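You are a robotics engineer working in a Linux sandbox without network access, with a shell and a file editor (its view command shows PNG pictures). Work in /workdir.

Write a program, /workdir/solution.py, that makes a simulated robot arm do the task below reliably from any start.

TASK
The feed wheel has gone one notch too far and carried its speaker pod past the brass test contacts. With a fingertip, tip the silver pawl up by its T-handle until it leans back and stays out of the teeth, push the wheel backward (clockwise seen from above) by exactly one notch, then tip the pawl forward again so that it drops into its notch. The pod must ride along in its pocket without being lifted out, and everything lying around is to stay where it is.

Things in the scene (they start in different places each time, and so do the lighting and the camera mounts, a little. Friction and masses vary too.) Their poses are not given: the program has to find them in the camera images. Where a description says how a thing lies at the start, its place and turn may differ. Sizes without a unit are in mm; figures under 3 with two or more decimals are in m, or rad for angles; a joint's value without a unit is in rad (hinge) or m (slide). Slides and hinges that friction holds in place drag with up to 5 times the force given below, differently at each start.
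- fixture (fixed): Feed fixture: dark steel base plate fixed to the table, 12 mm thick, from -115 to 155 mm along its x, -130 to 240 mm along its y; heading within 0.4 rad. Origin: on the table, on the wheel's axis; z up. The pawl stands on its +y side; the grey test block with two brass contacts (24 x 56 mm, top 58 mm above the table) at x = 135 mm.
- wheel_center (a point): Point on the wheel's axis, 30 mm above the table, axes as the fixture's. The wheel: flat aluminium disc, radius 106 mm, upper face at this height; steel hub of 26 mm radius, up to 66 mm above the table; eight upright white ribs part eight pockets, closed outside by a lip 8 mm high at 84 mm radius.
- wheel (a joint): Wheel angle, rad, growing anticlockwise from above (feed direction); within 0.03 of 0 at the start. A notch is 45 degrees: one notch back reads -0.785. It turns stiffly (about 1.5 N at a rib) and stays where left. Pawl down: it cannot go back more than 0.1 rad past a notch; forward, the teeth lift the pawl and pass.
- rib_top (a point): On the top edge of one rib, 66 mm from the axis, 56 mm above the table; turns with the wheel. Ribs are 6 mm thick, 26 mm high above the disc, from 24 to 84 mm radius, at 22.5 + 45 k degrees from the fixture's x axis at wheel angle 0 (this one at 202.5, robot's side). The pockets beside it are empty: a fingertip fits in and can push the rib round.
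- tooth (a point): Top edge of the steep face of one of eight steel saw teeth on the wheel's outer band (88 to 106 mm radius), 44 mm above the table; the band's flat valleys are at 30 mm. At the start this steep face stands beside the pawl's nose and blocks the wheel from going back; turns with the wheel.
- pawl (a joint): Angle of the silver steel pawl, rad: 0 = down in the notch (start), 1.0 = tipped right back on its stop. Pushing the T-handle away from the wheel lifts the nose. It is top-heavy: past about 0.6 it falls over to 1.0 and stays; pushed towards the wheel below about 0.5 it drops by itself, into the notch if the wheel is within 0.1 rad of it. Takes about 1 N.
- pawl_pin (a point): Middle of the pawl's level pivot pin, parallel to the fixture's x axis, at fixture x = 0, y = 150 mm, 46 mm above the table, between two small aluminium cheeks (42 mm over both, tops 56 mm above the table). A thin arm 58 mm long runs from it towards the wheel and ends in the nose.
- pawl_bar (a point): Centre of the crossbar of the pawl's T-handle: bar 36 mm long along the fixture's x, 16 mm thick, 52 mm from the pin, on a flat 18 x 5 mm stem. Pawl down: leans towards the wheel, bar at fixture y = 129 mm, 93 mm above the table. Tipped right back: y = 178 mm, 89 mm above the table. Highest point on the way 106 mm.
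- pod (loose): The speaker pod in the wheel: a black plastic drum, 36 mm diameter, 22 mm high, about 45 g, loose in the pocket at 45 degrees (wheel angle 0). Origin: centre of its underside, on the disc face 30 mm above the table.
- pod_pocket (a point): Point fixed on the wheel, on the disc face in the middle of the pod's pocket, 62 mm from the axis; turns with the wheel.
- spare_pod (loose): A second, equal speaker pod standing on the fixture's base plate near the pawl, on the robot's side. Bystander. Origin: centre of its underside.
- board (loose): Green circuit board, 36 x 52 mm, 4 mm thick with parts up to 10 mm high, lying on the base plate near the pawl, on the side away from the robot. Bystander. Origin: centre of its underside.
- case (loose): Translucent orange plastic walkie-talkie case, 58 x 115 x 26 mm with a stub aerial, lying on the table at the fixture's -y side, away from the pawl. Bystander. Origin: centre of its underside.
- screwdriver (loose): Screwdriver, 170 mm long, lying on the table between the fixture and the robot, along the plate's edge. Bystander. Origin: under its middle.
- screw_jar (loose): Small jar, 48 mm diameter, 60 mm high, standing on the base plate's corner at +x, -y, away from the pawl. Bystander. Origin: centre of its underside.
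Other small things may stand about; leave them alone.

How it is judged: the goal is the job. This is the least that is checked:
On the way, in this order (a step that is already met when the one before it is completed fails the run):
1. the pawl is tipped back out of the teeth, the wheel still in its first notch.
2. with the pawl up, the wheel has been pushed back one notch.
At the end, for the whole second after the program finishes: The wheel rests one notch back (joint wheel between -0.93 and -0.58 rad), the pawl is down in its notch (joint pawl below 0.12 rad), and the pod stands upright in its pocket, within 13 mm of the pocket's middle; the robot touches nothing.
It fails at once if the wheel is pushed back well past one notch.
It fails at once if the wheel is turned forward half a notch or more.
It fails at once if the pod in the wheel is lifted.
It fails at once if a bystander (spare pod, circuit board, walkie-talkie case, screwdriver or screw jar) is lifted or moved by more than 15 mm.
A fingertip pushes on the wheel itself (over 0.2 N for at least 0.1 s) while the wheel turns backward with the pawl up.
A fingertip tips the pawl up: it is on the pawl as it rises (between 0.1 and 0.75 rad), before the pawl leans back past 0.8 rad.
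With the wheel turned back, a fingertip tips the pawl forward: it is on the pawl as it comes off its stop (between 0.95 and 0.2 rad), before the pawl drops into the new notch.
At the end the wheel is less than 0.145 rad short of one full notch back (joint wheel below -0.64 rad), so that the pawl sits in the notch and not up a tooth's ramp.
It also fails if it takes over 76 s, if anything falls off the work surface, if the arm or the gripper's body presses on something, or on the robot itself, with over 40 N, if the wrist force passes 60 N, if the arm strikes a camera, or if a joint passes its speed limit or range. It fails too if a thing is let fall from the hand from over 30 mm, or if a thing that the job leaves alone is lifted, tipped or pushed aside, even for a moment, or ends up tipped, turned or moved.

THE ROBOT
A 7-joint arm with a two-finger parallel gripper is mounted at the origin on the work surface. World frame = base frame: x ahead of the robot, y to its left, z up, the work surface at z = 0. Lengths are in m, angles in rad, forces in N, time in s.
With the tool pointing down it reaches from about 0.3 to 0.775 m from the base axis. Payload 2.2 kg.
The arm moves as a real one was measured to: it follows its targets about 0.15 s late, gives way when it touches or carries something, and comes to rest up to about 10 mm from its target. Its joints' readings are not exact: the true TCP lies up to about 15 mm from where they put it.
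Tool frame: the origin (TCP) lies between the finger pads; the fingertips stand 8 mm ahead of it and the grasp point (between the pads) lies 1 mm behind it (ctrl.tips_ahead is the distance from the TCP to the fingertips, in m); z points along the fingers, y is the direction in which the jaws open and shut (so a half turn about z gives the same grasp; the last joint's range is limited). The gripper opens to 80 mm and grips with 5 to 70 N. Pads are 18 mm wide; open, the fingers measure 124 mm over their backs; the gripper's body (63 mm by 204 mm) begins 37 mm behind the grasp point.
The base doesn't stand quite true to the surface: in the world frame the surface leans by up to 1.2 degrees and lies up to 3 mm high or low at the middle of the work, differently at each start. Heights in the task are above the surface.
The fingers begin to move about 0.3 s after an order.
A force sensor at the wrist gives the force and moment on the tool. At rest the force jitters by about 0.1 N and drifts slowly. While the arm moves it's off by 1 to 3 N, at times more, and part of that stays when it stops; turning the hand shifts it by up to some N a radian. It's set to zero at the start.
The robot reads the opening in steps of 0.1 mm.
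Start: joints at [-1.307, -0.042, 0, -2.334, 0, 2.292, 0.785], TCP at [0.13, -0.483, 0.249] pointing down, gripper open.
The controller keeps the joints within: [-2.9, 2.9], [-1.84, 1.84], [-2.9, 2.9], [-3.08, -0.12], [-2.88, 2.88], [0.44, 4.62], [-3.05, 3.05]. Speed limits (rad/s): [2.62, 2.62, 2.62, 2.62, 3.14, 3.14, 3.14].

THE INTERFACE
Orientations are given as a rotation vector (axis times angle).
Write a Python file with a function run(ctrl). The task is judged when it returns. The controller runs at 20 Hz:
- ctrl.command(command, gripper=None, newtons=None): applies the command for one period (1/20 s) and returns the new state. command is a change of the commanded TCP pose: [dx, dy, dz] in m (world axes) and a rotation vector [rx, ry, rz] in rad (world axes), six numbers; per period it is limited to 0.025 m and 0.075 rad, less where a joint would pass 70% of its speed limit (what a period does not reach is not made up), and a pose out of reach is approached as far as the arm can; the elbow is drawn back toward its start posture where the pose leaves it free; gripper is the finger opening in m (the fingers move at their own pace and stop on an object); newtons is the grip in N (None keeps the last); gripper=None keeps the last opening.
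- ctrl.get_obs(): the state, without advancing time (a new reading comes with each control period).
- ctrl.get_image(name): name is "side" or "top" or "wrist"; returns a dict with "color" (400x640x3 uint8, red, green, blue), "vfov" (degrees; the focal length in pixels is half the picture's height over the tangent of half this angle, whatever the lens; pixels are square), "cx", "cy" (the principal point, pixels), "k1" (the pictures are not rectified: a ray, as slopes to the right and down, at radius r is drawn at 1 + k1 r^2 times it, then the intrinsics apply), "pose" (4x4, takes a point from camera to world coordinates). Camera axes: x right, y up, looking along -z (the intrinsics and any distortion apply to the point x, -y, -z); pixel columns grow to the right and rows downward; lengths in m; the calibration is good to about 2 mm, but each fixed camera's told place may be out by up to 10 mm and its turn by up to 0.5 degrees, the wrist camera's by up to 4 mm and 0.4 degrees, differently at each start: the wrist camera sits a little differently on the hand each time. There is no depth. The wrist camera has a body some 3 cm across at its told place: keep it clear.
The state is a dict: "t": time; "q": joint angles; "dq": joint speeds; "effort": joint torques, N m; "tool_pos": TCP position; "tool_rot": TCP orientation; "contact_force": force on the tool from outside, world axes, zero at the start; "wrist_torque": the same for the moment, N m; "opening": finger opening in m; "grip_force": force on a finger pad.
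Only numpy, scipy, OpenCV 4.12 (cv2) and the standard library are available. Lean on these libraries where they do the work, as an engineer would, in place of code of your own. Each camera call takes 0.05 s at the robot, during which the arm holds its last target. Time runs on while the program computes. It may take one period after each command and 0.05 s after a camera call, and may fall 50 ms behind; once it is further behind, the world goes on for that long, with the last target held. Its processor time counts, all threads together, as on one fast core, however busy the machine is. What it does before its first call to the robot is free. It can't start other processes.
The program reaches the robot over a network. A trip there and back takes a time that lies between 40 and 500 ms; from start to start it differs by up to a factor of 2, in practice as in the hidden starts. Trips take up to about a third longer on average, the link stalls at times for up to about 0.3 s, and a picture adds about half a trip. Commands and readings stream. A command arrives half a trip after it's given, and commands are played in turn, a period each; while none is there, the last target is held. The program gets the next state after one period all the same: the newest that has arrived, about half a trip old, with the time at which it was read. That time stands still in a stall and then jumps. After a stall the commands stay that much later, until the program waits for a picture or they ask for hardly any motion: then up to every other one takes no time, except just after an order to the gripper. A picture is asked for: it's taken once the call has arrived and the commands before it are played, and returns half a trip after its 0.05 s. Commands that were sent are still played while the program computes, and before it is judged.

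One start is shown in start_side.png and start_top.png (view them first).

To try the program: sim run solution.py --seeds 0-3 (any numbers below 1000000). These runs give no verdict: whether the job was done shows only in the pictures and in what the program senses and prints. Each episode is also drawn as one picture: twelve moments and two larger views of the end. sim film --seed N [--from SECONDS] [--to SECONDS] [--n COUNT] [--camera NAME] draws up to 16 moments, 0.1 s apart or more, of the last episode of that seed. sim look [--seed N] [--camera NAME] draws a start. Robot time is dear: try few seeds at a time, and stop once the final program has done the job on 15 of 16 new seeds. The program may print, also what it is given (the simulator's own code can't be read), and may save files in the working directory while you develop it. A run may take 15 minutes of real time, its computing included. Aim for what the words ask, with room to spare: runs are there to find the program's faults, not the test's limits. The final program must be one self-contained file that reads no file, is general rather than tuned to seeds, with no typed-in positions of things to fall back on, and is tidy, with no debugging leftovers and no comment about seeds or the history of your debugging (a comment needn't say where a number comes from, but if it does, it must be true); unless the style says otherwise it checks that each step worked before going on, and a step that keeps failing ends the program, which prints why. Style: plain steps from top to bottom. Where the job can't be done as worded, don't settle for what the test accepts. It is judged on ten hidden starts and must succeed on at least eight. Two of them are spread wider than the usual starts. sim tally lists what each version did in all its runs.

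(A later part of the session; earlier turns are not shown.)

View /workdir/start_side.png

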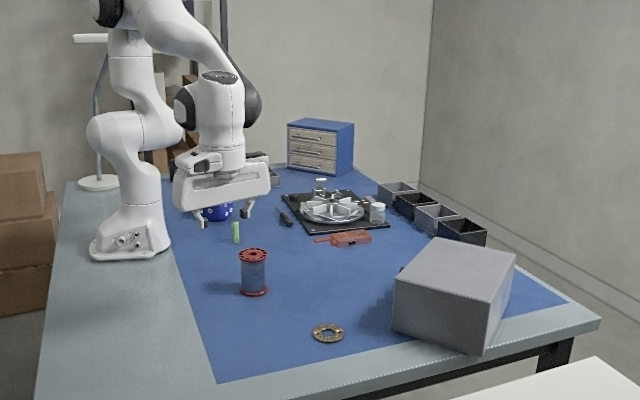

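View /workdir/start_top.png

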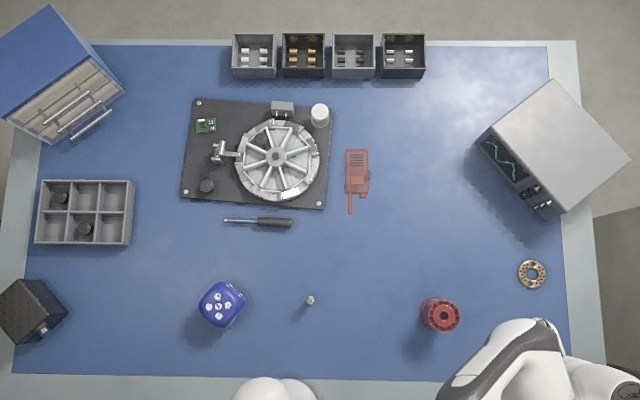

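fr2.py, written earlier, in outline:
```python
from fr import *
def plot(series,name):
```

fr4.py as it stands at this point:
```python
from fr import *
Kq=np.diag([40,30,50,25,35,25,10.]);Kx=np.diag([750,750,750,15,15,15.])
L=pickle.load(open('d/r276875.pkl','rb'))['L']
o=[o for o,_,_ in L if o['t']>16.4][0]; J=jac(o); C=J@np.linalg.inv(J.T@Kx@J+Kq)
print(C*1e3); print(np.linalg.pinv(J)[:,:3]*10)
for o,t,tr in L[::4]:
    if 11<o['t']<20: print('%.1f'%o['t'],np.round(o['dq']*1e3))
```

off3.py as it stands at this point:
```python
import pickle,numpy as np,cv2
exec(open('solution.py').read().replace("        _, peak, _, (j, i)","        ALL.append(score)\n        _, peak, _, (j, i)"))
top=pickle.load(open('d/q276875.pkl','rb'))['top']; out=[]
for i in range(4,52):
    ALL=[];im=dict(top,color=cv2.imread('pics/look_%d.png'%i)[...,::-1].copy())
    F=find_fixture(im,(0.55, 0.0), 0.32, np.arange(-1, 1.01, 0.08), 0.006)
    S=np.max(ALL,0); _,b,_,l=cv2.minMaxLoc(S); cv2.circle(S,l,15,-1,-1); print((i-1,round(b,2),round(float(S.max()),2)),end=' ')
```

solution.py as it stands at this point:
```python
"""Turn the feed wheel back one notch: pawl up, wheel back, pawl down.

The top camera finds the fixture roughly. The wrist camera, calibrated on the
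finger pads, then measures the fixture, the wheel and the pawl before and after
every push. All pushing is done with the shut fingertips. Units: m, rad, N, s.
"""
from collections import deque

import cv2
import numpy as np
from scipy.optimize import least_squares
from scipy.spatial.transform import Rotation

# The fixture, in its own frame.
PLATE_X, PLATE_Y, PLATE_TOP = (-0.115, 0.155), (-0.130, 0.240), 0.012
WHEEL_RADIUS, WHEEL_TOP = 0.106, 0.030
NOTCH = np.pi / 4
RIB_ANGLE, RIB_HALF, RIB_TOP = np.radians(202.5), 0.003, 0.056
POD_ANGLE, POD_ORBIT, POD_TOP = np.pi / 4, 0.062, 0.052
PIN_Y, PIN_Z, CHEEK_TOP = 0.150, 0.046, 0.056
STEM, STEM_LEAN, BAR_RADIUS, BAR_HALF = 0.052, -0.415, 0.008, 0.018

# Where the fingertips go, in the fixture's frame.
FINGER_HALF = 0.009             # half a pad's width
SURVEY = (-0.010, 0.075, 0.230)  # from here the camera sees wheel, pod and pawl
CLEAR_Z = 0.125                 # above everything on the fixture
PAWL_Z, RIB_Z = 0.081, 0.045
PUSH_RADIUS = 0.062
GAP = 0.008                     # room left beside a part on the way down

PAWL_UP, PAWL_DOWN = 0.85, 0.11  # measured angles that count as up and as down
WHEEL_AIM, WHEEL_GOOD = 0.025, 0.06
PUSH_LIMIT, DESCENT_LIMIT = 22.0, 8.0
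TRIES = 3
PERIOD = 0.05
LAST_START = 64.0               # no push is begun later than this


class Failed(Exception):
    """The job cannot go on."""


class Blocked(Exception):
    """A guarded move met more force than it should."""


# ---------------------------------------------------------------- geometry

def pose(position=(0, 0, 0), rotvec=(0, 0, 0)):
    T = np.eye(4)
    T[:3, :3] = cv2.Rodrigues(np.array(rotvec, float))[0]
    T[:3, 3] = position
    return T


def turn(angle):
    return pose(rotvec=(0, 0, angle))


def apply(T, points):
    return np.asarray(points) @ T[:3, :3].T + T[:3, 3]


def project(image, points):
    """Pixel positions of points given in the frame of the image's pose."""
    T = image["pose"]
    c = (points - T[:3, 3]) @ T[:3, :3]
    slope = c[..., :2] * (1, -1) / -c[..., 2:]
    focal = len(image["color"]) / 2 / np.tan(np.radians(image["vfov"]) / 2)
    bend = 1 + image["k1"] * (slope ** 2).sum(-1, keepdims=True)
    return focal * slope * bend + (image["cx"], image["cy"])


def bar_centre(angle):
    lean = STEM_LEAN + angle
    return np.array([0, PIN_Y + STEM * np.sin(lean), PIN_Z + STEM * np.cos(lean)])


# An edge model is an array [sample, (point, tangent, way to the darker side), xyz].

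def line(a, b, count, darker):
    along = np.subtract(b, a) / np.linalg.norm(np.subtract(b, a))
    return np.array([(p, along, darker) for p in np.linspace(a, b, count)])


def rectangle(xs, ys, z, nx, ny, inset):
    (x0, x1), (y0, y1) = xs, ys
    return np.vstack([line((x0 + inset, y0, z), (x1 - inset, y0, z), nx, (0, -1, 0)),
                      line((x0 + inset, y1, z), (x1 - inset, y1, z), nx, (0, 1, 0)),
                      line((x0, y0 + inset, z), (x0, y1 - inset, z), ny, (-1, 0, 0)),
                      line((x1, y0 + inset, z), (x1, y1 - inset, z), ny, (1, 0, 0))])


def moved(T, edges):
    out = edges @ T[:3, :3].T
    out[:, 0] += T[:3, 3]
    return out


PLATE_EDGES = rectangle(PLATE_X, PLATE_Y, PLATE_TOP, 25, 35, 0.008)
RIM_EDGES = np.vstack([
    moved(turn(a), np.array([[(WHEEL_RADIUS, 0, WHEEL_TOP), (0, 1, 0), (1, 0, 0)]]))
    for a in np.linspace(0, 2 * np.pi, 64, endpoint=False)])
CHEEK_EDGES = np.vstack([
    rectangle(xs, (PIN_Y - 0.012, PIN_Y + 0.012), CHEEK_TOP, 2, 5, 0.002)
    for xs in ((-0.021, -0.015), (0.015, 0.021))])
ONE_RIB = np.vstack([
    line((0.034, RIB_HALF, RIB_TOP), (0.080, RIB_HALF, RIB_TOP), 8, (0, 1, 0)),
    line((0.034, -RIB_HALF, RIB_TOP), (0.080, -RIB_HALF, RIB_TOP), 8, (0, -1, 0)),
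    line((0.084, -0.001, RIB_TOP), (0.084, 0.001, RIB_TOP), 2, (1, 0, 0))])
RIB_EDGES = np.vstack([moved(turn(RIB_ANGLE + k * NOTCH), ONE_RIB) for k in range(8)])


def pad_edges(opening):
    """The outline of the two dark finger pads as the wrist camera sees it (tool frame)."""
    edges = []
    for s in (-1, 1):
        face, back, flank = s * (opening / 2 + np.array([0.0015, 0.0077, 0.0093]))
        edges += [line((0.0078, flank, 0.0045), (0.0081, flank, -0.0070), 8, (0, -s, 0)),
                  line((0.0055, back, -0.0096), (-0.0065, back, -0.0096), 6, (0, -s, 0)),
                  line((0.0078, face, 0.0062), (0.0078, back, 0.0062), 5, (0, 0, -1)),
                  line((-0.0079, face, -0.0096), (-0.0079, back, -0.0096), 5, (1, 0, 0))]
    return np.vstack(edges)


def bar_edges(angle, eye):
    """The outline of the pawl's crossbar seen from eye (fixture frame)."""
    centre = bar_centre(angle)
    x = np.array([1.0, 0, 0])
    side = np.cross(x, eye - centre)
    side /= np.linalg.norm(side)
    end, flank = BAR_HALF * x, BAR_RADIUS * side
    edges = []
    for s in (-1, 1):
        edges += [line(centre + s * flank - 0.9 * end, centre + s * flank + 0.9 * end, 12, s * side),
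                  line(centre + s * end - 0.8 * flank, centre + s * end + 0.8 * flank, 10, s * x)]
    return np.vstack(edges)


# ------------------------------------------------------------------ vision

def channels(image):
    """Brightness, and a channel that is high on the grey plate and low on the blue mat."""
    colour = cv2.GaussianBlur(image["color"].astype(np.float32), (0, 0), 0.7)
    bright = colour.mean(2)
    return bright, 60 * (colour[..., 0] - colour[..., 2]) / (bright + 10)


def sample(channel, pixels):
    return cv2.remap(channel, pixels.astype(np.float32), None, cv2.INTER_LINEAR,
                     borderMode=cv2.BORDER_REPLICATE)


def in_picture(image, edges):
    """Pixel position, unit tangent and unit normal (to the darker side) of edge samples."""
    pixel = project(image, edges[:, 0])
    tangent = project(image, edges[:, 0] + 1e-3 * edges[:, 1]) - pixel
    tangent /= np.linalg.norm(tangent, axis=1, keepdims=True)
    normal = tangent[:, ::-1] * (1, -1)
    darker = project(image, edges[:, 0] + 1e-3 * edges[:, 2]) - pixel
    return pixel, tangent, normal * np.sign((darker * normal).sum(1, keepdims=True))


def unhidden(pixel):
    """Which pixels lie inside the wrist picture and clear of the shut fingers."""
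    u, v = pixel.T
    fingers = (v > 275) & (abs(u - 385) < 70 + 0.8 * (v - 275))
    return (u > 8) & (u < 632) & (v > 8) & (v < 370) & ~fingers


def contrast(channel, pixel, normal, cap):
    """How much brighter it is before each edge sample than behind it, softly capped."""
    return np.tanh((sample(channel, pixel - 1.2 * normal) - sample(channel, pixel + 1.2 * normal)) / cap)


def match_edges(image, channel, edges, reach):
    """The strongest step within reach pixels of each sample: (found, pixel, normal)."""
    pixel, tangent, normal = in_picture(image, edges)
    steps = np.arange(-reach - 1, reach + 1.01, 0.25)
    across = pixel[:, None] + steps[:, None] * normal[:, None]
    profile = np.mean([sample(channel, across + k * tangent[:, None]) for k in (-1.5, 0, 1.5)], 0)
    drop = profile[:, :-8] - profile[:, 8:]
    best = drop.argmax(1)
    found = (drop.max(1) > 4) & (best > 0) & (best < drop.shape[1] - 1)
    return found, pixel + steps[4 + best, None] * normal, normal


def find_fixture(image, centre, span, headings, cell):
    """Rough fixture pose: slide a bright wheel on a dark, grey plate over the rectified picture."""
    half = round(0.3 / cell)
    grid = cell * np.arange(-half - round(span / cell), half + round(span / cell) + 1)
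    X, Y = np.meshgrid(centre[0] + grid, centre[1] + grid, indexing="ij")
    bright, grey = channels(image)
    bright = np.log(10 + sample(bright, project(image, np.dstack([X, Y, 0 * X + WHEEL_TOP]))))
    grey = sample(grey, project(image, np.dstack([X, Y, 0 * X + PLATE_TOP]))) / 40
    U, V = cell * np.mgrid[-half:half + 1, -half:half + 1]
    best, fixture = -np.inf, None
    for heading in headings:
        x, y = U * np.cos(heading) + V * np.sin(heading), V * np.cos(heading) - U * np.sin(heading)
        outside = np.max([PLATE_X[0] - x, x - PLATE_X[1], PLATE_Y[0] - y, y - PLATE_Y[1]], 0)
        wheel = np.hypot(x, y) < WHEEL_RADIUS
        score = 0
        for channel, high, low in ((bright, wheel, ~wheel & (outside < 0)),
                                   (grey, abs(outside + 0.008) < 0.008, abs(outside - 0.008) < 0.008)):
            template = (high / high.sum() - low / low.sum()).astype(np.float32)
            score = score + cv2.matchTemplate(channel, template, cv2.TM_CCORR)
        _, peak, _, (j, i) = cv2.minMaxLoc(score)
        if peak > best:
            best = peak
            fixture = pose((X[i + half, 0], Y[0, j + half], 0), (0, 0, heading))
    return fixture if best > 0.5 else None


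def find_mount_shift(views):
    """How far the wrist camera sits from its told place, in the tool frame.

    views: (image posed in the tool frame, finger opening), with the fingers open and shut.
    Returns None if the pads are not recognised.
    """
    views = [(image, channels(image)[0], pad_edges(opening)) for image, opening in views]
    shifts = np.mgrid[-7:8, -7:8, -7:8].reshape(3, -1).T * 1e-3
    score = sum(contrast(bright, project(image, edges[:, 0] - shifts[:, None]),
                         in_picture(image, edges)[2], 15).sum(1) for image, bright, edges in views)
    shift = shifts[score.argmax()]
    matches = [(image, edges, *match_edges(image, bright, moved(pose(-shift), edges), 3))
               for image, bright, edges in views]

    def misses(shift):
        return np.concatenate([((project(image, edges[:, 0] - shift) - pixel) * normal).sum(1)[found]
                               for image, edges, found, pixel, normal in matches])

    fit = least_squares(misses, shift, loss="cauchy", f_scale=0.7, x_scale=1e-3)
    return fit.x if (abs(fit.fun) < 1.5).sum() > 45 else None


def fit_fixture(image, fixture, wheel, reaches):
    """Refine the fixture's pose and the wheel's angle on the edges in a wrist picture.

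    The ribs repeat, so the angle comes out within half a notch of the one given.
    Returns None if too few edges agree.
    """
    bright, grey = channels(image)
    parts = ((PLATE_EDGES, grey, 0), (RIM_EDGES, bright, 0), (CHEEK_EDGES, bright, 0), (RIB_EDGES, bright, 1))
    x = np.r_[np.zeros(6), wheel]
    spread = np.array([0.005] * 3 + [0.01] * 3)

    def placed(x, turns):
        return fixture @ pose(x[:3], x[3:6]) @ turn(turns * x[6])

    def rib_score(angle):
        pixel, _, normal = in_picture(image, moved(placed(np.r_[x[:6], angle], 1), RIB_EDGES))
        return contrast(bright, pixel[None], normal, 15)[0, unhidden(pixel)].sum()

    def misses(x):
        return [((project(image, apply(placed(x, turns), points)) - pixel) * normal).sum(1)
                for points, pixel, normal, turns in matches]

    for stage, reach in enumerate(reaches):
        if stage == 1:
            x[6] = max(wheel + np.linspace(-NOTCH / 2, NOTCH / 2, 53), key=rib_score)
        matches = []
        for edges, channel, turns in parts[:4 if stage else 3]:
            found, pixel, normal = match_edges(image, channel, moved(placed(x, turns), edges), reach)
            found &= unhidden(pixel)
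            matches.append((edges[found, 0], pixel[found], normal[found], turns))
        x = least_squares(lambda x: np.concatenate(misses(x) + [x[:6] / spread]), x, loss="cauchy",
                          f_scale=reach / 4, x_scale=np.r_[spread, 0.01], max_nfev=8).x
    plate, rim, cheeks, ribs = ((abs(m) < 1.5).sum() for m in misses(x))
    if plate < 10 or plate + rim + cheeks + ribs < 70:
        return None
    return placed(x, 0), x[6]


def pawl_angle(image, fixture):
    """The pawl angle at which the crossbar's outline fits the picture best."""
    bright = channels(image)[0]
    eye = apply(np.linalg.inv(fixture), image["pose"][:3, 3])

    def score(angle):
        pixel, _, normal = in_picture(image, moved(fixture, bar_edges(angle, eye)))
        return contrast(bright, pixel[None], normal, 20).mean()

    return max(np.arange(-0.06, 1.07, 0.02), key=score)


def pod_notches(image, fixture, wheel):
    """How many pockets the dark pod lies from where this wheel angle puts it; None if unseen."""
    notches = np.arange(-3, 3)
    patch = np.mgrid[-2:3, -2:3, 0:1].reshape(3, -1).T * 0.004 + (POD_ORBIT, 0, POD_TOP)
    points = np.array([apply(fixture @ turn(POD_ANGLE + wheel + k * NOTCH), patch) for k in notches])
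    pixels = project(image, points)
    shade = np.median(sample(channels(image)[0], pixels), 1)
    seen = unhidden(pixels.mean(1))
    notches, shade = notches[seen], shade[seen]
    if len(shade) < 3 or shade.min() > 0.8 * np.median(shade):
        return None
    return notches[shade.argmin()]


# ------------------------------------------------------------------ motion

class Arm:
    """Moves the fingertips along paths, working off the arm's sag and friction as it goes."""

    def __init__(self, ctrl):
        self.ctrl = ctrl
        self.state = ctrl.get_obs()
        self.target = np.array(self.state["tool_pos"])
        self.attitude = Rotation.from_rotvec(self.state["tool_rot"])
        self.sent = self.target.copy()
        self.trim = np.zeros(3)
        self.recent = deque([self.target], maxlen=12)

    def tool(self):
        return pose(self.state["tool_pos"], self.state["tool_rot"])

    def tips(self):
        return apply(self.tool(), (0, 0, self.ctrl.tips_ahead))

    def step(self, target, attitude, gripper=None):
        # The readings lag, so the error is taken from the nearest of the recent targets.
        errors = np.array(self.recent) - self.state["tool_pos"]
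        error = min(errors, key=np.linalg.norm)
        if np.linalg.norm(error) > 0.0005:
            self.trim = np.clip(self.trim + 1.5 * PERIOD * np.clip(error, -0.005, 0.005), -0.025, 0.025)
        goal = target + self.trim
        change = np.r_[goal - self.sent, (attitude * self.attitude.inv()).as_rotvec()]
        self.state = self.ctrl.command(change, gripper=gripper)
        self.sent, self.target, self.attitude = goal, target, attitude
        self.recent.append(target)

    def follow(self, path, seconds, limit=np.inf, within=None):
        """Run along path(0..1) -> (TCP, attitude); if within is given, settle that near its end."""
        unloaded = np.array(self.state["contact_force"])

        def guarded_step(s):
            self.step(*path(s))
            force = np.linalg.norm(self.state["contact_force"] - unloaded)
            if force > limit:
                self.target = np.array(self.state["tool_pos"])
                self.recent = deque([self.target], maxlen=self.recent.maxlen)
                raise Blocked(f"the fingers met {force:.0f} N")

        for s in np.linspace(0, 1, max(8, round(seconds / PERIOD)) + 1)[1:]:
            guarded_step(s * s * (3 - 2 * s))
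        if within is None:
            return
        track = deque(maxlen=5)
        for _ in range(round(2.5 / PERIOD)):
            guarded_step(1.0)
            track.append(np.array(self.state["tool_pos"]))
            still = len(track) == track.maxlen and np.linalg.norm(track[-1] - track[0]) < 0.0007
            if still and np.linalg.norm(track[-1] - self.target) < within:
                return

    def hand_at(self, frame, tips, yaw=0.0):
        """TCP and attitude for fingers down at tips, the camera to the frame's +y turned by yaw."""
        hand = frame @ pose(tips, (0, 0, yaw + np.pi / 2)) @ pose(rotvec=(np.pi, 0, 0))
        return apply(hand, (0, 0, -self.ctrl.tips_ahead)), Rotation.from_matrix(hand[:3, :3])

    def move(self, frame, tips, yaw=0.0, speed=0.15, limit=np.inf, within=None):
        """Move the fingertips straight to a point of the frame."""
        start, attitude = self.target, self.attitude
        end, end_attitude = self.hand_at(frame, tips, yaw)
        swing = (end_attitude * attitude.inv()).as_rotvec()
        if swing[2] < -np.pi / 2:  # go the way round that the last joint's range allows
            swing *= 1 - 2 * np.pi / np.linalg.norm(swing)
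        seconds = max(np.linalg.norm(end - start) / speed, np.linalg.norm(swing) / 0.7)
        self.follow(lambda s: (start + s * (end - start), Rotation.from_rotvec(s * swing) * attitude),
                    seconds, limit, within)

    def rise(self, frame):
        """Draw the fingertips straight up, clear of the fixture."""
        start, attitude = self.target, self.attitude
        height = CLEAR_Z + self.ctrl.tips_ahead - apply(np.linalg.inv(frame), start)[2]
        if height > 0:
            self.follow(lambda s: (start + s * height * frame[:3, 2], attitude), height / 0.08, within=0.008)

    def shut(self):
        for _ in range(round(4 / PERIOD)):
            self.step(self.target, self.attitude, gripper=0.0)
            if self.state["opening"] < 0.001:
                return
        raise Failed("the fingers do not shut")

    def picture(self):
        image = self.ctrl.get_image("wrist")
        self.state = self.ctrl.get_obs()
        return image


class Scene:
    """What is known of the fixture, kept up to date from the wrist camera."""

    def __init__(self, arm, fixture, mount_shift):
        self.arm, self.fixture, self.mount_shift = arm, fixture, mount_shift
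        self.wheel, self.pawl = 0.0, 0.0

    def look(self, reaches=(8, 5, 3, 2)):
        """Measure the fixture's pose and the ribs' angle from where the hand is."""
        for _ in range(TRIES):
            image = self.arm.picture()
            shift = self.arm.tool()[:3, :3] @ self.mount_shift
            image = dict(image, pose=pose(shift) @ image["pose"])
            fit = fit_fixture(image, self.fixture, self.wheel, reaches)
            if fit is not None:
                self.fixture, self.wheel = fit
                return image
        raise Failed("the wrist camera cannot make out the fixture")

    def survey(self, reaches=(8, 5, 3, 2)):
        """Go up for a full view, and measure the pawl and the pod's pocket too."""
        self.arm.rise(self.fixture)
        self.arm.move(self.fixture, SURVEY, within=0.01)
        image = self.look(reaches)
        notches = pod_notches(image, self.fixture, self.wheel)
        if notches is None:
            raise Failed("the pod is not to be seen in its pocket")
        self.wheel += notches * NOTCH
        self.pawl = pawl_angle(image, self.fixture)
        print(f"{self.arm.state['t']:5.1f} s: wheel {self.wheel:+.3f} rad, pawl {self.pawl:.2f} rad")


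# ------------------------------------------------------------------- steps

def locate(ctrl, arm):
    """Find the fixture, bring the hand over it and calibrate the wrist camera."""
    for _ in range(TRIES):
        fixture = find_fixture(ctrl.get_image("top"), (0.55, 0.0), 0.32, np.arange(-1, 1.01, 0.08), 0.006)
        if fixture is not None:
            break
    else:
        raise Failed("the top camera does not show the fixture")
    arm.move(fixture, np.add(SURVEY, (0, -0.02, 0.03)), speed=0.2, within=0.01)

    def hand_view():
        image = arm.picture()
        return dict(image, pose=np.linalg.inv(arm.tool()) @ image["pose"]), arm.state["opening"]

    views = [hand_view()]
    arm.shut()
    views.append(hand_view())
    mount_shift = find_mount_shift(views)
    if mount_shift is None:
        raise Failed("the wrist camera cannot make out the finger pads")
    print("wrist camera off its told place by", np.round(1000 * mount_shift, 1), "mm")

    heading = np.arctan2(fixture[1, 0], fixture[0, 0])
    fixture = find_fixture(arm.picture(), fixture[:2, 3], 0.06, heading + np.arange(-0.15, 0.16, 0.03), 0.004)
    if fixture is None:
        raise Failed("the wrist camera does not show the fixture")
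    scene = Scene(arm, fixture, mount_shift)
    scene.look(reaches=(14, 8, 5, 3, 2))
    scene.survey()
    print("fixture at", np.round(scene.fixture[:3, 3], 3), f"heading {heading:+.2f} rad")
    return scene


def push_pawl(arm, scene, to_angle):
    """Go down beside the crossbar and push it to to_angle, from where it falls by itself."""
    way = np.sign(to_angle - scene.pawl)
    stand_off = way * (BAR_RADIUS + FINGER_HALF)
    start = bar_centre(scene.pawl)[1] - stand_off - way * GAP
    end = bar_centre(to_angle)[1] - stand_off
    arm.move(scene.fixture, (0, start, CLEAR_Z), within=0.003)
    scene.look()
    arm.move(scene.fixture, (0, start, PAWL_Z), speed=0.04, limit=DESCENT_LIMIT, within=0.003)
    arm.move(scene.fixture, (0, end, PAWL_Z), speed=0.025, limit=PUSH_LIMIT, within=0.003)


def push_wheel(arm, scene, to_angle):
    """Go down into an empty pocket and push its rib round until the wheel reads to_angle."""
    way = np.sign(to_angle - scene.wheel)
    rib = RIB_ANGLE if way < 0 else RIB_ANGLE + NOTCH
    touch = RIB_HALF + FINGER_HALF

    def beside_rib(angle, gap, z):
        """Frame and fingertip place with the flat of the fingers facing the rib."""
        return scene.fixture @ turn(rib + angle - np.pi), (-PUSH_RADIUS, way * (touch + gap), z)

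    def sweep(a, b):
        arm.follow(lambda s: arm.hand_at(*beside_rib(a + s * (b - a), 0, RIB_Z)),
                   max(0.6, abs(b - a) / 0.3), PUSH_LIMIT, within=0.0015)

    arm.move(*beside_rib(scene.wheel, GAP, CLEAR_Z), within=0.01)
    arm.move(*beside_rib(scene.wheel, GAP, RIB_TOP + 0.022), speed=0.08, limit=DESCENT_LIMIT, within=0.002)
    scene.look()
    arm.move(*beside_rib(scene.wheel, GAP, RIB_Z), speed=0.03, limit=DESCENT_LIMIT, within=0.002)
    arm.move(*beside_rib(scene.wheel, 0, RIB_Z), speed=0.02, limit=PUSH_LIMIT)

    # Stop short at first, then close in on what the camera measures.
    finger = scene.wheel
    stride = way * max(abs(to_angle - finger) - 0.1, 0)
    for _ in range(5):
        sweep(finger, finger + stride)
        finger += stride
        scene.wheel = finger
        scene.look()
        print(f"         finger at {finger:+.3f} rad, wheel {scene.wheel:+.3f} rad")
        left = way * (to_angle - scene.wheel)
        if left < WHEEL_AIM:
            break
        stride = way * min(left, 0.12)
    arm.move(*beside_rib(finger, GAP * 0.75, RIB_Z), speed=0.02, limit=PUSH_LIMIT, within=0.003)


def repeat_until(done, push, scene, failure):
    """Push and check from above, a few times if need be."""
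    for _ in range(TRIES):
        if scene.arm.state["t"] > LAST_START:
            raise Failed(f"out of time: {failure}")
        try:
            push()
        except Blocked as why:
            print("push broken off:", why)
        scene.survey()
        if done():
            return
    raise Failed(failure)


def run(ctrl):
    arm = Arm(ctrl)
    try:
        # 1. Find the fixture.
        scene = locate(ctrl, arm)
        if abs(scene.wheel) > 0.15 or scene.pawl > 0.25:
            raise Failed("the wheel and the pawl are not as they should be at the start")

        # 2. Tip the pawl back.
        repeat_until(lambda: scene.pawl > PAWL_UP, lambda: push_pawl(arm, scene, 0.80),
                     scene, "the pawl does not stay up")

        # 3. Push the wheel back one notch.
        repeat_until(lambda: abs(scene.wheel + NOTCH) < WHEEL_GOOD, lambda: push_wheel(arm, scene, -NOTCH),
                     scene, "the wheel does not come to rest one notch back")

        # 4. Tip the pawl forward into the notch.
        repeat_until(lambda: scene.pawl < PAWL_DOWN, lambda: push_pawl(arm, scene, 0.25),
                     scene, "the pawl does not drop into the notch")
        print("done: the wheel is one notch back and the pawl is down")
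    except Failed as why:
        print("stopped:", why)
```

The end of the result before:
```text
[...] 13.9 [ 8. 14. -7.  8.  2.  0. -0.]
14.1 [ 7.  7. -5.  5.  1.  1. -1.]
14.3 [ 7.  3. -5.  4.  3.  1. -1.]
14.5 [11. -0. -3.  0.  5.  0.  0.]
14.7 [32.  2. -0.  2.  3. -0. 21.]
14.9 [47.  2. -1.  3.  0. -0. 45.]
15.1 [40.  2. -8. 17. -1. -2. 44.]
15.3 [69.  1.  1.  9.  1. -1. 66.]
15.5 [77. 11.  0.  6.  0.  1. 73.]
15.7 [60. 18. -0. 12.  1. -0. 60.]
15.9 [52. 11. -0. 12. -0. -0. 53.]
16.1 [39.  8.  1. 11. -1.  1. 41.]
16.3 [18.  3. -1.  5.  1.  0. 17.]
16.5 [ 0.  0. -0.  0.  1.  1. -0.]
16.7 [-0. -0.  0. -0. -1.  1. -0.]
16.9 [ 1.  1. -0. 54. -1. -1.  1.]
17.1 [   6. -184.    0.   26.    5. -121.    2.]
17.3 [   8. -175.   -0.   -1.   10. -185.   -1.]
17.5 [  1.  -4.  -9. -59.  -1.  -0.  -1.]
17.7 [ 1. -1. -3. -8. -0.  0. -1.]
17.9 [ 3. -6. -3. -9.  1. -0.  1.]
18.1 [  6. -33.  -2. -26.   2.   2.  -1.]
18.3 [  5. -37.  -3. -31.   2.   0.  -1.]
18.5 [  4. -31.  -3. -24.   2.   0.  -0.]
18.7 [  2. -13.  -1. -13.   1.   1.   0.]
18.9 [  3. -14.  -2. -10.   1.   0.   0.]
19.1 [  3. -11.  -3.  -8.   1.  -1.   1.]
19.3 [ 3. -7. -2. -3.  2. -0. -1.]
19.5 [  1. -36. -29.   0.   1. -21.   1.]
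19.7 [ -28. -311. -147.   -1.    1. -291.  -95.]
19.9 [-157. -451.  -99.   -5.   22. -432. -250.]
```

```bash
cd /workdir; cat base.py > probe.py; cat >> probe.py <<'E'
def run(ctrl):
    o=ctrl.get_obs(); S={'p':o['tool_pos'].copy(),'r':R.from_rotvec(o['tool_rot'])}; L=[]
    def step(p,r,g=None):
        o=ctrl.command(np.r_[p-S['p'],(r*S['r'].inv()).as_rotvec()],gripper=g); S['p']=p;S['r']=r; L.append((p,r.as_rotvec(),o)); return o
    def move(p,r,T,g=None):
        p0,r0=S['p'],S['r']; w=(r*r0.inv()).as_rotvec(); n=int(20*T)
        for i in range(1,n+1):
            s=i/n; s=s*s*(3-2*s); step(p0+s*(p-p0),R.from_rotvec(s*w)*r0,g)
        for i in range(10): o=step(p,r)
    p=np.array([.54,0.03,.18]); r=down(1.4); move(p,r,4,0.)
    for d in [(0,0,-30),(0,0,30),(30,0,0),(-30,0,0),(30,0,-30),(-30,0,30),(25,0,40),(-25,0,-40),(15,0,-35),(-15,0,35),(0,30,0),(0,-30,0),(-20,20,-30),(20,-20,30),(0,0,-30),(0,0,30)]:
        p=p+np.array(d)*1e-3; move(p,r,1.2)
    pickle.dump(L,open('/workdir/d/star.pkl','wb'))
E
sim run probe.py --seeds 2; cat > fr5.py <<'E'
import fr2
from fr2 import *
L=pickle.load(open('d/star.pkl','rb')); o=L[0][2]; fr2.OFF=Rotation.from_matrix(fk(o['q'])[0][:3,:3]).inv()*Rotation.from_rotvec(o['tool_rot'])
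for k in range(89,len(L),34):
    p,r,o=L[k]; print((p-L[k-34][0])*1e3,(p-o['tool_pos'])*1e3,(qc(p,Rotation.from_rotvec(r),o)-o['q'])*1e3,(o['q']-L[k-34][2]['q'])*1e3)
E
python3 fr5.py
```

```text
seed 2: ran (33.08 s)
  peaks (forces smoothed over 0.04 s; joint_speed as a share of its limit): {'wrist_N': 0.55, 'joint_speed': 0.18}
seed 2 drawn, picture: /workdir/pics/film_6_2.png
1 run
[ 88.5 110.6 -14.8] [ 2.3 -0.8 -0.4] [  4.   12.2  -2.4  20.3 -21.6 -24.3  -5. ] [ 375.5  383.6   14.5  369.9 -127.9   18.7 -462.7]
[  0.   0. -30.] [ 5.4  1.2 -1.5] [ -0.2  11.6   1.5   8.3  -2.4  17.  -10.5] [ 133.2   54.8 -135.2    1.4    0.    29.4   -8.2]
[ 0.  0. 30.] [-3.6  1.5  4.9] [ -3.7 -12.3   5.5   2.7  15.5 -31.5 -19. ] [ 64.8 -37.8 -63.5  15.6  19.3 -20.2 -17.5]
[30.  0.  0.] [ 1.5  2.  -0.4] [ -3.5  12.7   5.3  23.7  12.7 -32.6 -17.3] [ 36.2  49.6 -38.3  89.5   7.5 -34.4  -8.3]
[-30.   0.   0.] [-3.7  1.7  4. ] [ -4.  -19.6   5.2 -18.   15.5   6.9 -19. ] [ 18.8 -43.  -16.3 -68.8   8.1  -3.8  -2.7]
[ 30.   0. -30.] [ 5.5  2.1 -1.5] [ -4.   12.3   5.5  10.8   9.8  13.7 -15.2] [  8.8  98.6 -11.9  71.6   1.4  23.2  -4. ]
[-30.   0.  30.] [-5.5  1.6  4.4] [ -3.7 -18.9   5.3 -10.9  15.3 -16.3 -17.8] [  6.  -99.4  -3.3 -78.7   3.1   0.   -0.2]
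[25.  0. 40.] [-2.9  1.9  4.2] [ -3.3  -6.9   4.4   7.2  16.  -31.2 -19.5] [   1.6  -16.3   -3.    98.2    1.6 -105.7   -2.4]
[-25.   0. -40.] [ 1.4  2.1 -0.2] [ -3.   -2.6   4.4  -9.5  14.6  25.6 -16.3] [  2.5  -0.   -0.8 -99.6   0.5  63.8  -0.1]
[ 15.   0. -35.] [ 5.8  1.9 -1.6] [ -3.7  13.    5.2  10.8   9.8  15.7 -14.6] [ 0.3 89.3 -2.1 23.1 -0.  71.2  0. ]
[-15.   0.  35.] [-6.   1.6  4.6] [ -3.4 -19.    5.1  -9.5  15.  -21.6 -16.6] [  1.5 -72.9   0.  -23.1   0.  -24.    0. ]
[ 0. 30.  0.] [-3.7  3.   4.6] [  2.1 -12.8   2.7  -0.5  11.3 -24.4  13.1] [52.1  0.  -0.  -0.   4.2  0.  25.1]
[  0. -30.   0.] [-5.9 -0.3  4.6] [ -7.  -19.    4.6  -9.5  18.8 -21.6 -24.8] [-20.4  -0.  -27.6   0.   -0.   -0.  -22.5]
[-20.  20. -30.] [0.8 3.9 0. ] [  2.2  -3.2   3.5 -10.3  12.4  25.7  12.9] [ 16.1   0.   16.  -75.4   1.3  44.6   6.2]
[ 20. -20.  30.] [-3.  -0.2  4.9] [ -6.4 -11.    4.2   4.7  17.3 -32.7 -24.1] [-16.   -8.  -16.2  61.1   0.3 -33.5  -7. ]
[  0.   0. -30.] [ 3.8  0.2 -1.7] [ -7.6   7.6   5.4   1.2  17.1  22.1 -23.9] [-0.  40.7 -0.  -6.8  0.  14.9 -0. ]
[ 0.  0. 30.] [-3.9 -0.1  4.5] [ -6.3 -12.3   4.3   1.2  17.3 -30.2 -24.1] [ -0.2 -39.3  -0.   10.4  -0.  -17.4   0. ]
```

```bash
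cd /workdir; python3 - <<'E'
s=open('solution.py').read()
def rep(a,b):
    global s
    assert s.count(a)==1,a
    s=s.replace(a,b)
def between(a,b,new):
    global s
    i=s.index(a); j=s.index(b,i); s=s[:i]+new+s[j:]
rep('''PAWL_Z, RIB_Z = 0.081, 0.045
PUSH_RADIUS = 0.062
''','''BAR_OVERLAP = 0.010             # how far the tips reach below the crossbar's centre
RIB_Z, PUSH_RADIUS = 0.045, 0.062
''')
rep('''PAWL_UP, PAWL_DOWN = 0.85, 0.11  # measured angles that count as up and as down
''','''# The arm: its links (offset, length, twist in quarter turns), and how far joints 2, 4
# and 6 (rows) trail their targets from the friction in each of them (columns).
LINKS = ((0, 0.333, 0), (0, 0, -1), (0, 0.316, 1), (0.0825, 0, 1), (-0.0825, 0.384, -1), (0, 0, 1), (0.088, 0, 1))
FRICTION_LAG = 1e-3 * np.array([[11.0, 4.5, 0.0], [9.0, 7.0, -6.5], [-0.5, -5.0, 23.0]])

PAWL_UP, PAWL_SEATED = 0.85, 0.09  # least angle when up; most above its first reading when down
''')
between('        score = 0\n','        _, peak','''        score = 1
        for channel, high, low in ((bright, abs(radius + 0.012) < 0.01, abs(radius - 0.012) < 0.01),
                                   (grey, abs(outside + 0.008) < 0.008, abs(outside - 0.008) < 0.008)):
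            template = (high / high.sum() - low / low.sum()).astype(np.float32)
            score = score * np.maximum(cv2.matchTemplate(channel, template, cv2.TM_CCORR), 0)
''')
rep("wheel = np.hypot(x, y) < WHEEL_RADIUS","radius = np.hypot(x, y) - WHEEL_RADIUS")
rep("best > 0.5 else","best > 0.02 else")
between('def fit_fixture','def pawl_angle','''def fit_fixture(image, fixture, wheel, overview):
    """Refine the fixture's pose and the wheel's angle on the edges in a wrist picture.

    In an overview the ribs are sought within half a notch of the given angle. A close-up
    needs a good guess of that angle, and leaves the fixture's tilt as it is.
    Returns None if too few edges agree.
    """
    bright, grey = channels(image)
    parts = ((PLATE_EDGES, grey, 0), (RIM_EDGES, bright, 0), (CHEEK_EDGES, bright, 0), (RIB_EDGES, bright, 1))
    spread = np.array([0.004] * 3 + [0.01] * 3)
    free = (1, 1, 1) if overview else (0, 0, 1)
    x = np.r_[np.zeros(6), wheel]

    def placed(x, turns):
        return fixture @ pose(x[:3], x[3:6] * free) @ turn(turns * x[6])

    def rib_score(angle):
        pixel, _, normal = in_picture(image, moved(placed(np.r_[x[:6], angle], 1), RIB_EDGES))
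        return contrast(bright, pixel[None], normal, 15)[0, unhidden(pixel)].sum()

    def refine(x, parts, reach):
        matches = []
        for edges, channel, turns in parts:
            found, pixel, normal = match_edges(image, channel, moved(placed(x, turns), edges), reach)
            found &= unhidden(pixel)
            matches.append((edges[found, 0], pixel[found], normal[found], turns))

        def misses(x):
            return np.concatenate([((project(image, apply(placed(x, turns), points)) - pixel) * normal).sum(1)
                                   for points, pixel, normal, turns in matches] + [x[:6] / spread])

        fit = least_squares(misses, x, loss="cauchy", f_scale=reach / 4, x_scale=np.r_[spread, 0.01], max_nfev=8)
        return fit.x, (abs(fit.fun[:-6]) < 1.5).sum()

    if overview:
        for reach in (14, 7, 4):
            x, _ = refine(x, parts[:3], reach)
        x[6] = max(wheel + np.linspace(-NOTCH / 2, NOTCH / 2, 53), key=rib_score)
    for reach in (5, 3, 2) if overview else (16, 10, 5, 3):
        x, agreeing = refine(x, parts, reach)
    return (placed(x, 0), x[6]) if agreeing >= (130 if overview else 40) else None


''')
rep('''def bar_centre(''','''def jacobian(joints, tcp):
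    T, columns = np.eye(4), []
    for (offset, length, twist), angle in zip(LINKS, joints):
        T = T @ pose((offset, 0, 0), (twist * np.pi / 2, 0, 0)) @ pose((0, 0, length), (0, 0, angle))
        columns.append(np.r_[np.cross(T[:3, 2], tcp - T[:3, 3]), T[:3, 2]])
    return np.array(columns).T


def bar_centre(''')
rep('''        self.sent = self.target.copy()
''','''        self.sent = self.target, self.attitude
        self.sliding = np.zeros(3)  # which way joints 2, 4 and 6 were last sent, -1..1
''')
between('    def tips(self)','    def step','')
between('        goal = target + self.trim','        self.recent.append','''
        # Lead the target by what the joints' friction will hold back.
        J = jacobian(self.state["q"], self.state["tool_pos"])
        travel = np.linalg.pinv(J) @ np.r_[target - self.target, (attitude * self.attitude.inv()).as_rotvec()]
        self.sliding = np.clip(self.sliding + travel[1::2] / 0.002, -1, 1)
        lead = J[:, 1::2] @ FRICTION_LAG @ self.sliding

        goal = target + self.trim + lead[:3], Rotation.from_rotvec(lead[3:]) * attitude
        change = np.r_[goal[0] - self.sent[0], (goal[1] * self.sent[1].inv()).as_rotvec()]
        self.state = self.ctrl.command(change, gripper=gripper)
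        self.sent, self.target, self.attitude = goal, target, attitude
''')
rep("self.sliding + travel[1::2] / 0.002, -1, 1)","self.sliding + np.clip(travel[1::2] / 0.002, -0.6, 0.6), -1, 1)")
rep('''tips, yaw=0.0):
        """TCP and attitude for fingers down at tips, the camera to the frame's +y turned by yaw."""
        hand = frame @ pose(tips, (0, 0, yaw + np.pi / 2))''','''tips):
        """TCP and attitude with the fingers pointing down at tips and the camera on their +y side."""
        hand = frame @ pose(tips, (0, 0, np.pi / 2))''')
rep("tips, yaw=0.0, speed=0.15","tips, speed=0.12"); rep("frame, tips, yaw)","frame, tips)")
rep("height / 0.08, within=0.008)","height / 0.06)")
between('    def look(','        notches = pod','''    def look(self, overview=False):
        """Measure the fixture's pose and the ribs' angle from where the hand is."""
        for _ in range(TRIES):
            image = self.arm.picture()
            shift = self.arm.tool()[:3, :3] @ self.mount_shift
            image = dict(image, pose=pose(shift) @ image["pose"])
            fit = fit_fixture(image, self.fixture, self.wheel, overview)
            if fit is not None:
                self.fixture, self.wheel = fit
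                return image
        raise Interrupted("the wrist camera cannot make out the fixture")

    def survey(self):
        """Go up for a full view, and measure the pawl and the pod's pocket too."""
        self.arm.rise(self.fixture)
        self.arm.move(self.fixture, SURVEY, within=0.01)
        image = self.look(overview=True)
''')
between('class Failed','# ------','''class Failed(Exception):
    """A step did not work."""


''')
s=s.replace('Interrupted(','Failed(').replace('raise Blocked','raise Failed').replace('except Blocked','except Failed')
rep('''    scene.look(reaches=(14, 8, 5, 3, 2))
''','''    scene.look(overview=True)
''')
between('def push_pawl','def push_wheel','''def push_pawl(arm, scene, from_angle, to_angle):
    """Go down beside the crossbar and push it over its balance point, to to_angle."""
    way = np.sign(to_angle - from_angle)
    start = bar_centre(from_angle) - (0, way * (BAR_RADIUS + FINGER_HALF + GAP), BAR_OVERLAP)
    end = bar_centre(to_angle) - (0, way * (BAR_RADIUS + FINGER_HALF), BAR_OVERLAP)
    arm.move(scene.fixture, (*start[:2], CLEAR_Z), within=0.004)
    scene.look()
    arm.move(scene.fixture, start, speed=0.04, limit=DESCENT_LIMIT, within=0.003)
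    arm.move(scene.fixture, end, speed=0.025, limit=PUSH_LIMIT, within=0.003)


''')
rep('''    arm.move(*beside_rib(scene.wheel, GAP, CLEAR_Z), within=0.01)
    arm.move(*beside_rib(scene.wheel, GAP, RIB_TOP + 0.022), speed=0.08, limit=DESCENT_LIMIT, within=0.002)
    scene.look()
    arm.move(*beside_rib(scene.wheel, GAP, RIB_Z), speed=0.03,''','''    arm.move(*beside_rib(scene.wheel, GAP, CLEAR_Z), within=0.004)
    scene.look()
    arm.move(*beside_rib(scene.wheel, GAP, RIB_Z), speed=0.04,''')
rep("push_pawl(arm, scene, 0.80)","push_pawl(arm, scene, 0.0, 0.8)")
rep("push_pawl(arm, scene, 0.25)","push_pawl(arm, scene, 1.0, 0.25)")
rep("scene.pawl < PAWL_DOWN","scene.pawl < seated")
rep('''at the start")
''','''at the start")
        seated = scene.pawl + PAWL_SEATED
''')
rep("np.arange(-0.06, 1.07, 0.02)","np.arange(-0.1, 1.1, 0.01)")
open('solution.py','w').write(s)
E
sed -i 's/round(b,2),round(float(S.max()),2)/round(b,3),round(float(S.max()),3)/' off3.py; python3 off3.py; cat > off4.py <<'E'
import pickle
from solution import *
D=pickle.load(open('d/r276875.pkl','rb')); F=D['FIT'][3][1][0]; rng=np.random.default_rng(0)
np.set_printoptions(precision=3,suppress=True)
for k,w in ((2,0.02),(4,0.02),(5,-.685)):
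    im=D['FIT'][k][0][0]
    for i in range(8):
        r=fit_fixture(im,F@pose(rng.normal(size=3)*.0015),w+rng.normal()*.04,False); print(k,r and (r[0][:3,3]*1e3,round(r[1],3)))
E
python3 off4.py
```

```text
(3, 0.203, 0.01) (4, 0.169, 0.008) (5, 0.262, 0.009) (6, 0.205, 0.006) (7, 0.177, 0.011) (8, 0.275, 0.011) (9, 0.215, 0.011) (10, 0.162, 0.011) (11, 0.181, 0.009) (12, 0.293, 0.008) (13, 0.143, 0.005) (14, 0.233, 0.011) (15, 0.139, 0.007) (16, 0.179, 0.016) (17, 0.203, 0.009) (18, 0.226, 0.007) (19, 0.17, 0.008) (20, 0.235, 0.012) (21, 0.095, 0.008) (22, 0.177, 0.01) (23, 0.221, 0.013) (24, 0.258, 0.009) (25, 0.123, 0.011) (26, 0.202, 0.007) (27, 0.162, 0.012) (28, 0.263, 0.009) (29, 0.23, 0.008) (30, 0.206, 0.007) (31, 0.19, 0.007) (32, 0.237, 0.008) (33, 0.207, 0.007) (34, 0.159, 0.005) (35, 0.147, 0.007) (36, 0.168, 0.012) (37, 0.281, 0.013) (38, 0.204, 0.012) (39, 0.219, 0.009) (40, 0.21, 0.012) (41, 0.089, 0.008) (42, 0.141, 0.009) (43, 0.267, 0.011) (44, 0.291, 0.011) (45, 0.206, 0.011) (46, 0.239, 0.015) (47, 0.15, 0.009) (48, 0.275, 0.007) (49, 0.168, 0.009) (50, 0.217, 0.013) 2 (array([582.426, -10.211,  11.237]), np.float64(0.022))
2 (array([582.451, -10.182,  11.252]), np.float64(0.023))
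2 (array([582.437, -10.229,  11.201]), np.float64(0.023))
2 (array([582.433, -10.191,  11.258]), np.float64(0.023))
2 (array([582.436, -10.174,  11.318]), np.float64(0.023))
2 (array([582.439, -10.202,  11.207]), np.float64(0.023))
2 (array([582.419, -10.222,  11.264]), np.float64(0.022))
2 (array([582.429, -10.194,  11.231]), np.float64(0.023))
4 (array([580.478, -10.176,   7.287]), np.float64(0.013))
4 (array([580.471, -10.186,   7.294]), np.float64(0.013))
4 (array([580.485, -10.184,   7.281]), np.float64(0.013))
4 (array([580.478, -10.193,   7.293]), np.float64(0.013))
4 (array([580.445, -10.197,   7.332]), np.float64(0.012))
4 (array([580.517, -10.181,   7.247]), np.float64(0.014))
4 (array([580.474, -10.186,   7.298]), np.float64(0.012))
4 (array([580.501, -10.177,   7.253]), np.float64(0.013))
5 None
5 None
5 None
5 None
5 None
5 None
5 None
5 None
```

```bash
cd /workdir; sed -i 's/PLATE_TOP, 25, 35, 0.008/PLATE_TOP, 50, 70, 0.008/; s/2 \* np.pi, 64, endpoint/2 * np.pi, 128, endpoint/; s/RIB_TOP), 8, (0/RIB_TOP), 16, (0/; s/RIB_TOP), 2, (1/RIB_TOP), 3, (1/; s/CHEEK_TOP, 2, 5, 0.002/CHEEK_TOP, 3, 9, 0.002/; s/(130 if overview else 40)/(240 if overview else 50)/; s/best > 0.02/best > 0.03/' solution.py
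sed 's/^from solution import \*/exec(open("solution.py").read().replace("    return (placed(x, 0)","    print(agreeing,end=\\" \\");return (placed(x, 0)"))/' off4.py > o.py; echo "
import time
for k in (0,1,3):
    t=time.time();a=D['FIT'][k][0]; r=fit_fixture(*a[:3],True); print(r[0][:3,3],r[1],time.time()-t)" >> o.py; python3 o.py | tail -13
```

```text
217 4 (array([580.481, -10.171,   7.283]), np.float64(0.013))
219 4 (array([580.437, -10.176,   7.33 ]), np.float64(0.012))
64 5 (array([580.497,  -7.191,   9.648]), np.float64(-0.628))
48 5 None
40 5 None
65 5 (array([580.552,  -7.112,   9.684]), np.float64(-0.626))
64 5 (array([580.493,  -7.158,   9.667]), np.float64(-0.628))
65 5 (array([580.493,  -7.2  ,   9.638]), np.float64(-0.628))
65 5 (array([580.484,  -7.203,   9.657]), np.float64(-0.627))
63 5 (array([580.502,  -7.195,   9.625]), np.float64(-0.627))
462 [ 0.582 -0.015  0.008] 0.016130679999193563 0.16098380088806152
421 [ 0.582 -0.014  0.01 ] 0.017755922573890363 0.15493202209472656
423 [ 0.582 -0.013  0.01 ] 0.018344361159248236 0.15784239768981934
```

```bash
cd /workdir; cat > ed.py <<'E'
s=open('solution.py').read()
def rep(a,b):
    global s
    assert s.count(a)==1,a
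    s=s.replace(a,b)
def between(a,b,new):
    global s
    i=s.index(a); j=s.index(b,i); s=s[:i]+new+s[j:]
def save(): open('solution.py','w').write(s)
E
python3 - <<'E'
exec(open('ed.py').read())
between('    # Stop short at first','def repeat_until','''    # Stop short at first, then close in on what the camera measures.
    finger = scene.wheel
    stride = way * max(abs(to_angle - finger) - 0.07, 0)
    for _ in range(5):
        sweep(finger, finger + stride)
        finger += stride
        scene.wheel += stride
        try:
            scene.look(tries=1)
        except Failed:
            print("         no close-up of the ribs: going by the fingers' travel")
        print(f"         fingers at {finger:+.3f} rad, wheel {scene.wheel:+.3f} rad")
        left = way * (to_angle - scene.wheel)
        if left < WHEEL_AIM:
            break
        stride = way * min(left, 0.12)
    arm.move(*beside_rib(finger, GAP, RIB_Z), speed=0.02, limit=PUSH_LIMIT, within=0.003)


''')
rep('overview=False):','overview=False, tries=TRIES):')
rep('''        for _ in range(TRIES):
            image = self.arm''','''        for _ in range(tries):
            image = self.arm''')
rep('''    def beside_rib(angle, gap, z):
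        """Frame and fingertip place with the flat of the fingers facing the rib."""
        return scene.fixture @''','''    def beside_rib(angle, gap, z):
        """Frame and fingertip place with the flat of the fingers facing the rib."""
        return fixture @''')
rep('''    arm.move(*beside_rib(scene.wheel, GAP, CLEAR_Z), within=0.004)
    scene.look()
''','''    fixture = scene.fixture
    arm.move(*beside_rib(scene.wheel, GAP, CLEAR_Z), within=0.004)
    scene.look()
    fixture = scene.fixture  # kept from here on, so that the fingers' path has no jumps
''')
save()
E
cat solution.py rec.py > dev.py; sim run dev.py --seeds 0,7
```

```text
seed 0: ran (49.32 s, 0.76 s of it while the program computed)
  peaks (forces smoothed over 0.04 s; joint_speed as a share of its limit): {'wrist_N': 7.68, 'joint_speed': 0.22}
  printed:
    wrist camera off its told place by [ 2.3 -2.4  1.2] mm
      8.6 s: wheel +0.018 rad, pawl -0.06 rad
    fixture at [ 0.582 -0.014  0.01 ] heading +0.12 rad
     17.2 s: wheel +0.019 rad, pawl 0.96 rad
             fingers at -0.715 rad, wheel -0.673 rad
             fingers at -0.828 rad, wheel -0.792 rad
     35.7 s: wheel -0.790 rad, pawl 0.96 rad
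     47.8 s: wheel -0.791 rad, pawl -0.06 rad
    done: the wheel is one notch back and the pawl is down
    /workdir/d/r276875.pkl
seed 7: ran (49.91 s, 0.67 s of it while the program computed)
  peaks (forces smoothed over 0.04 s; joint_speed as a share of its limit): {'wrist_N': 2.79, 'joint_speed': 0.22}
  printed:
    wrist camera off its told place by [-0.1 -0.   1.1] mm
      8.6 s: wheel -0.015 rad, pawl -0.07 rad
    fixture at [ 0.499 -0.006  0.009] heading -0.68 rad
     19.4 s: wheel -0.015 rad, pawl 0.93 rad
             fingers at -0.715 rad, wheel -0.676 rad
             fingers at -0.825 rad, wheel -0.793 rad
     35.7 s: wheel -0.798 rad, pawl 0.94 rad
     48.4 s: wheel -0.799 rad, pawl -0.06 rad
    done: the wheel is one notch back and the pawl is down
    /workdir/d/r238519.pkl
seed 0 drawn, picture: /workdir/pics/film_8_0.png
seed 7 drawn, picture: /workdir/pics/film_8_7.png
2 run
```

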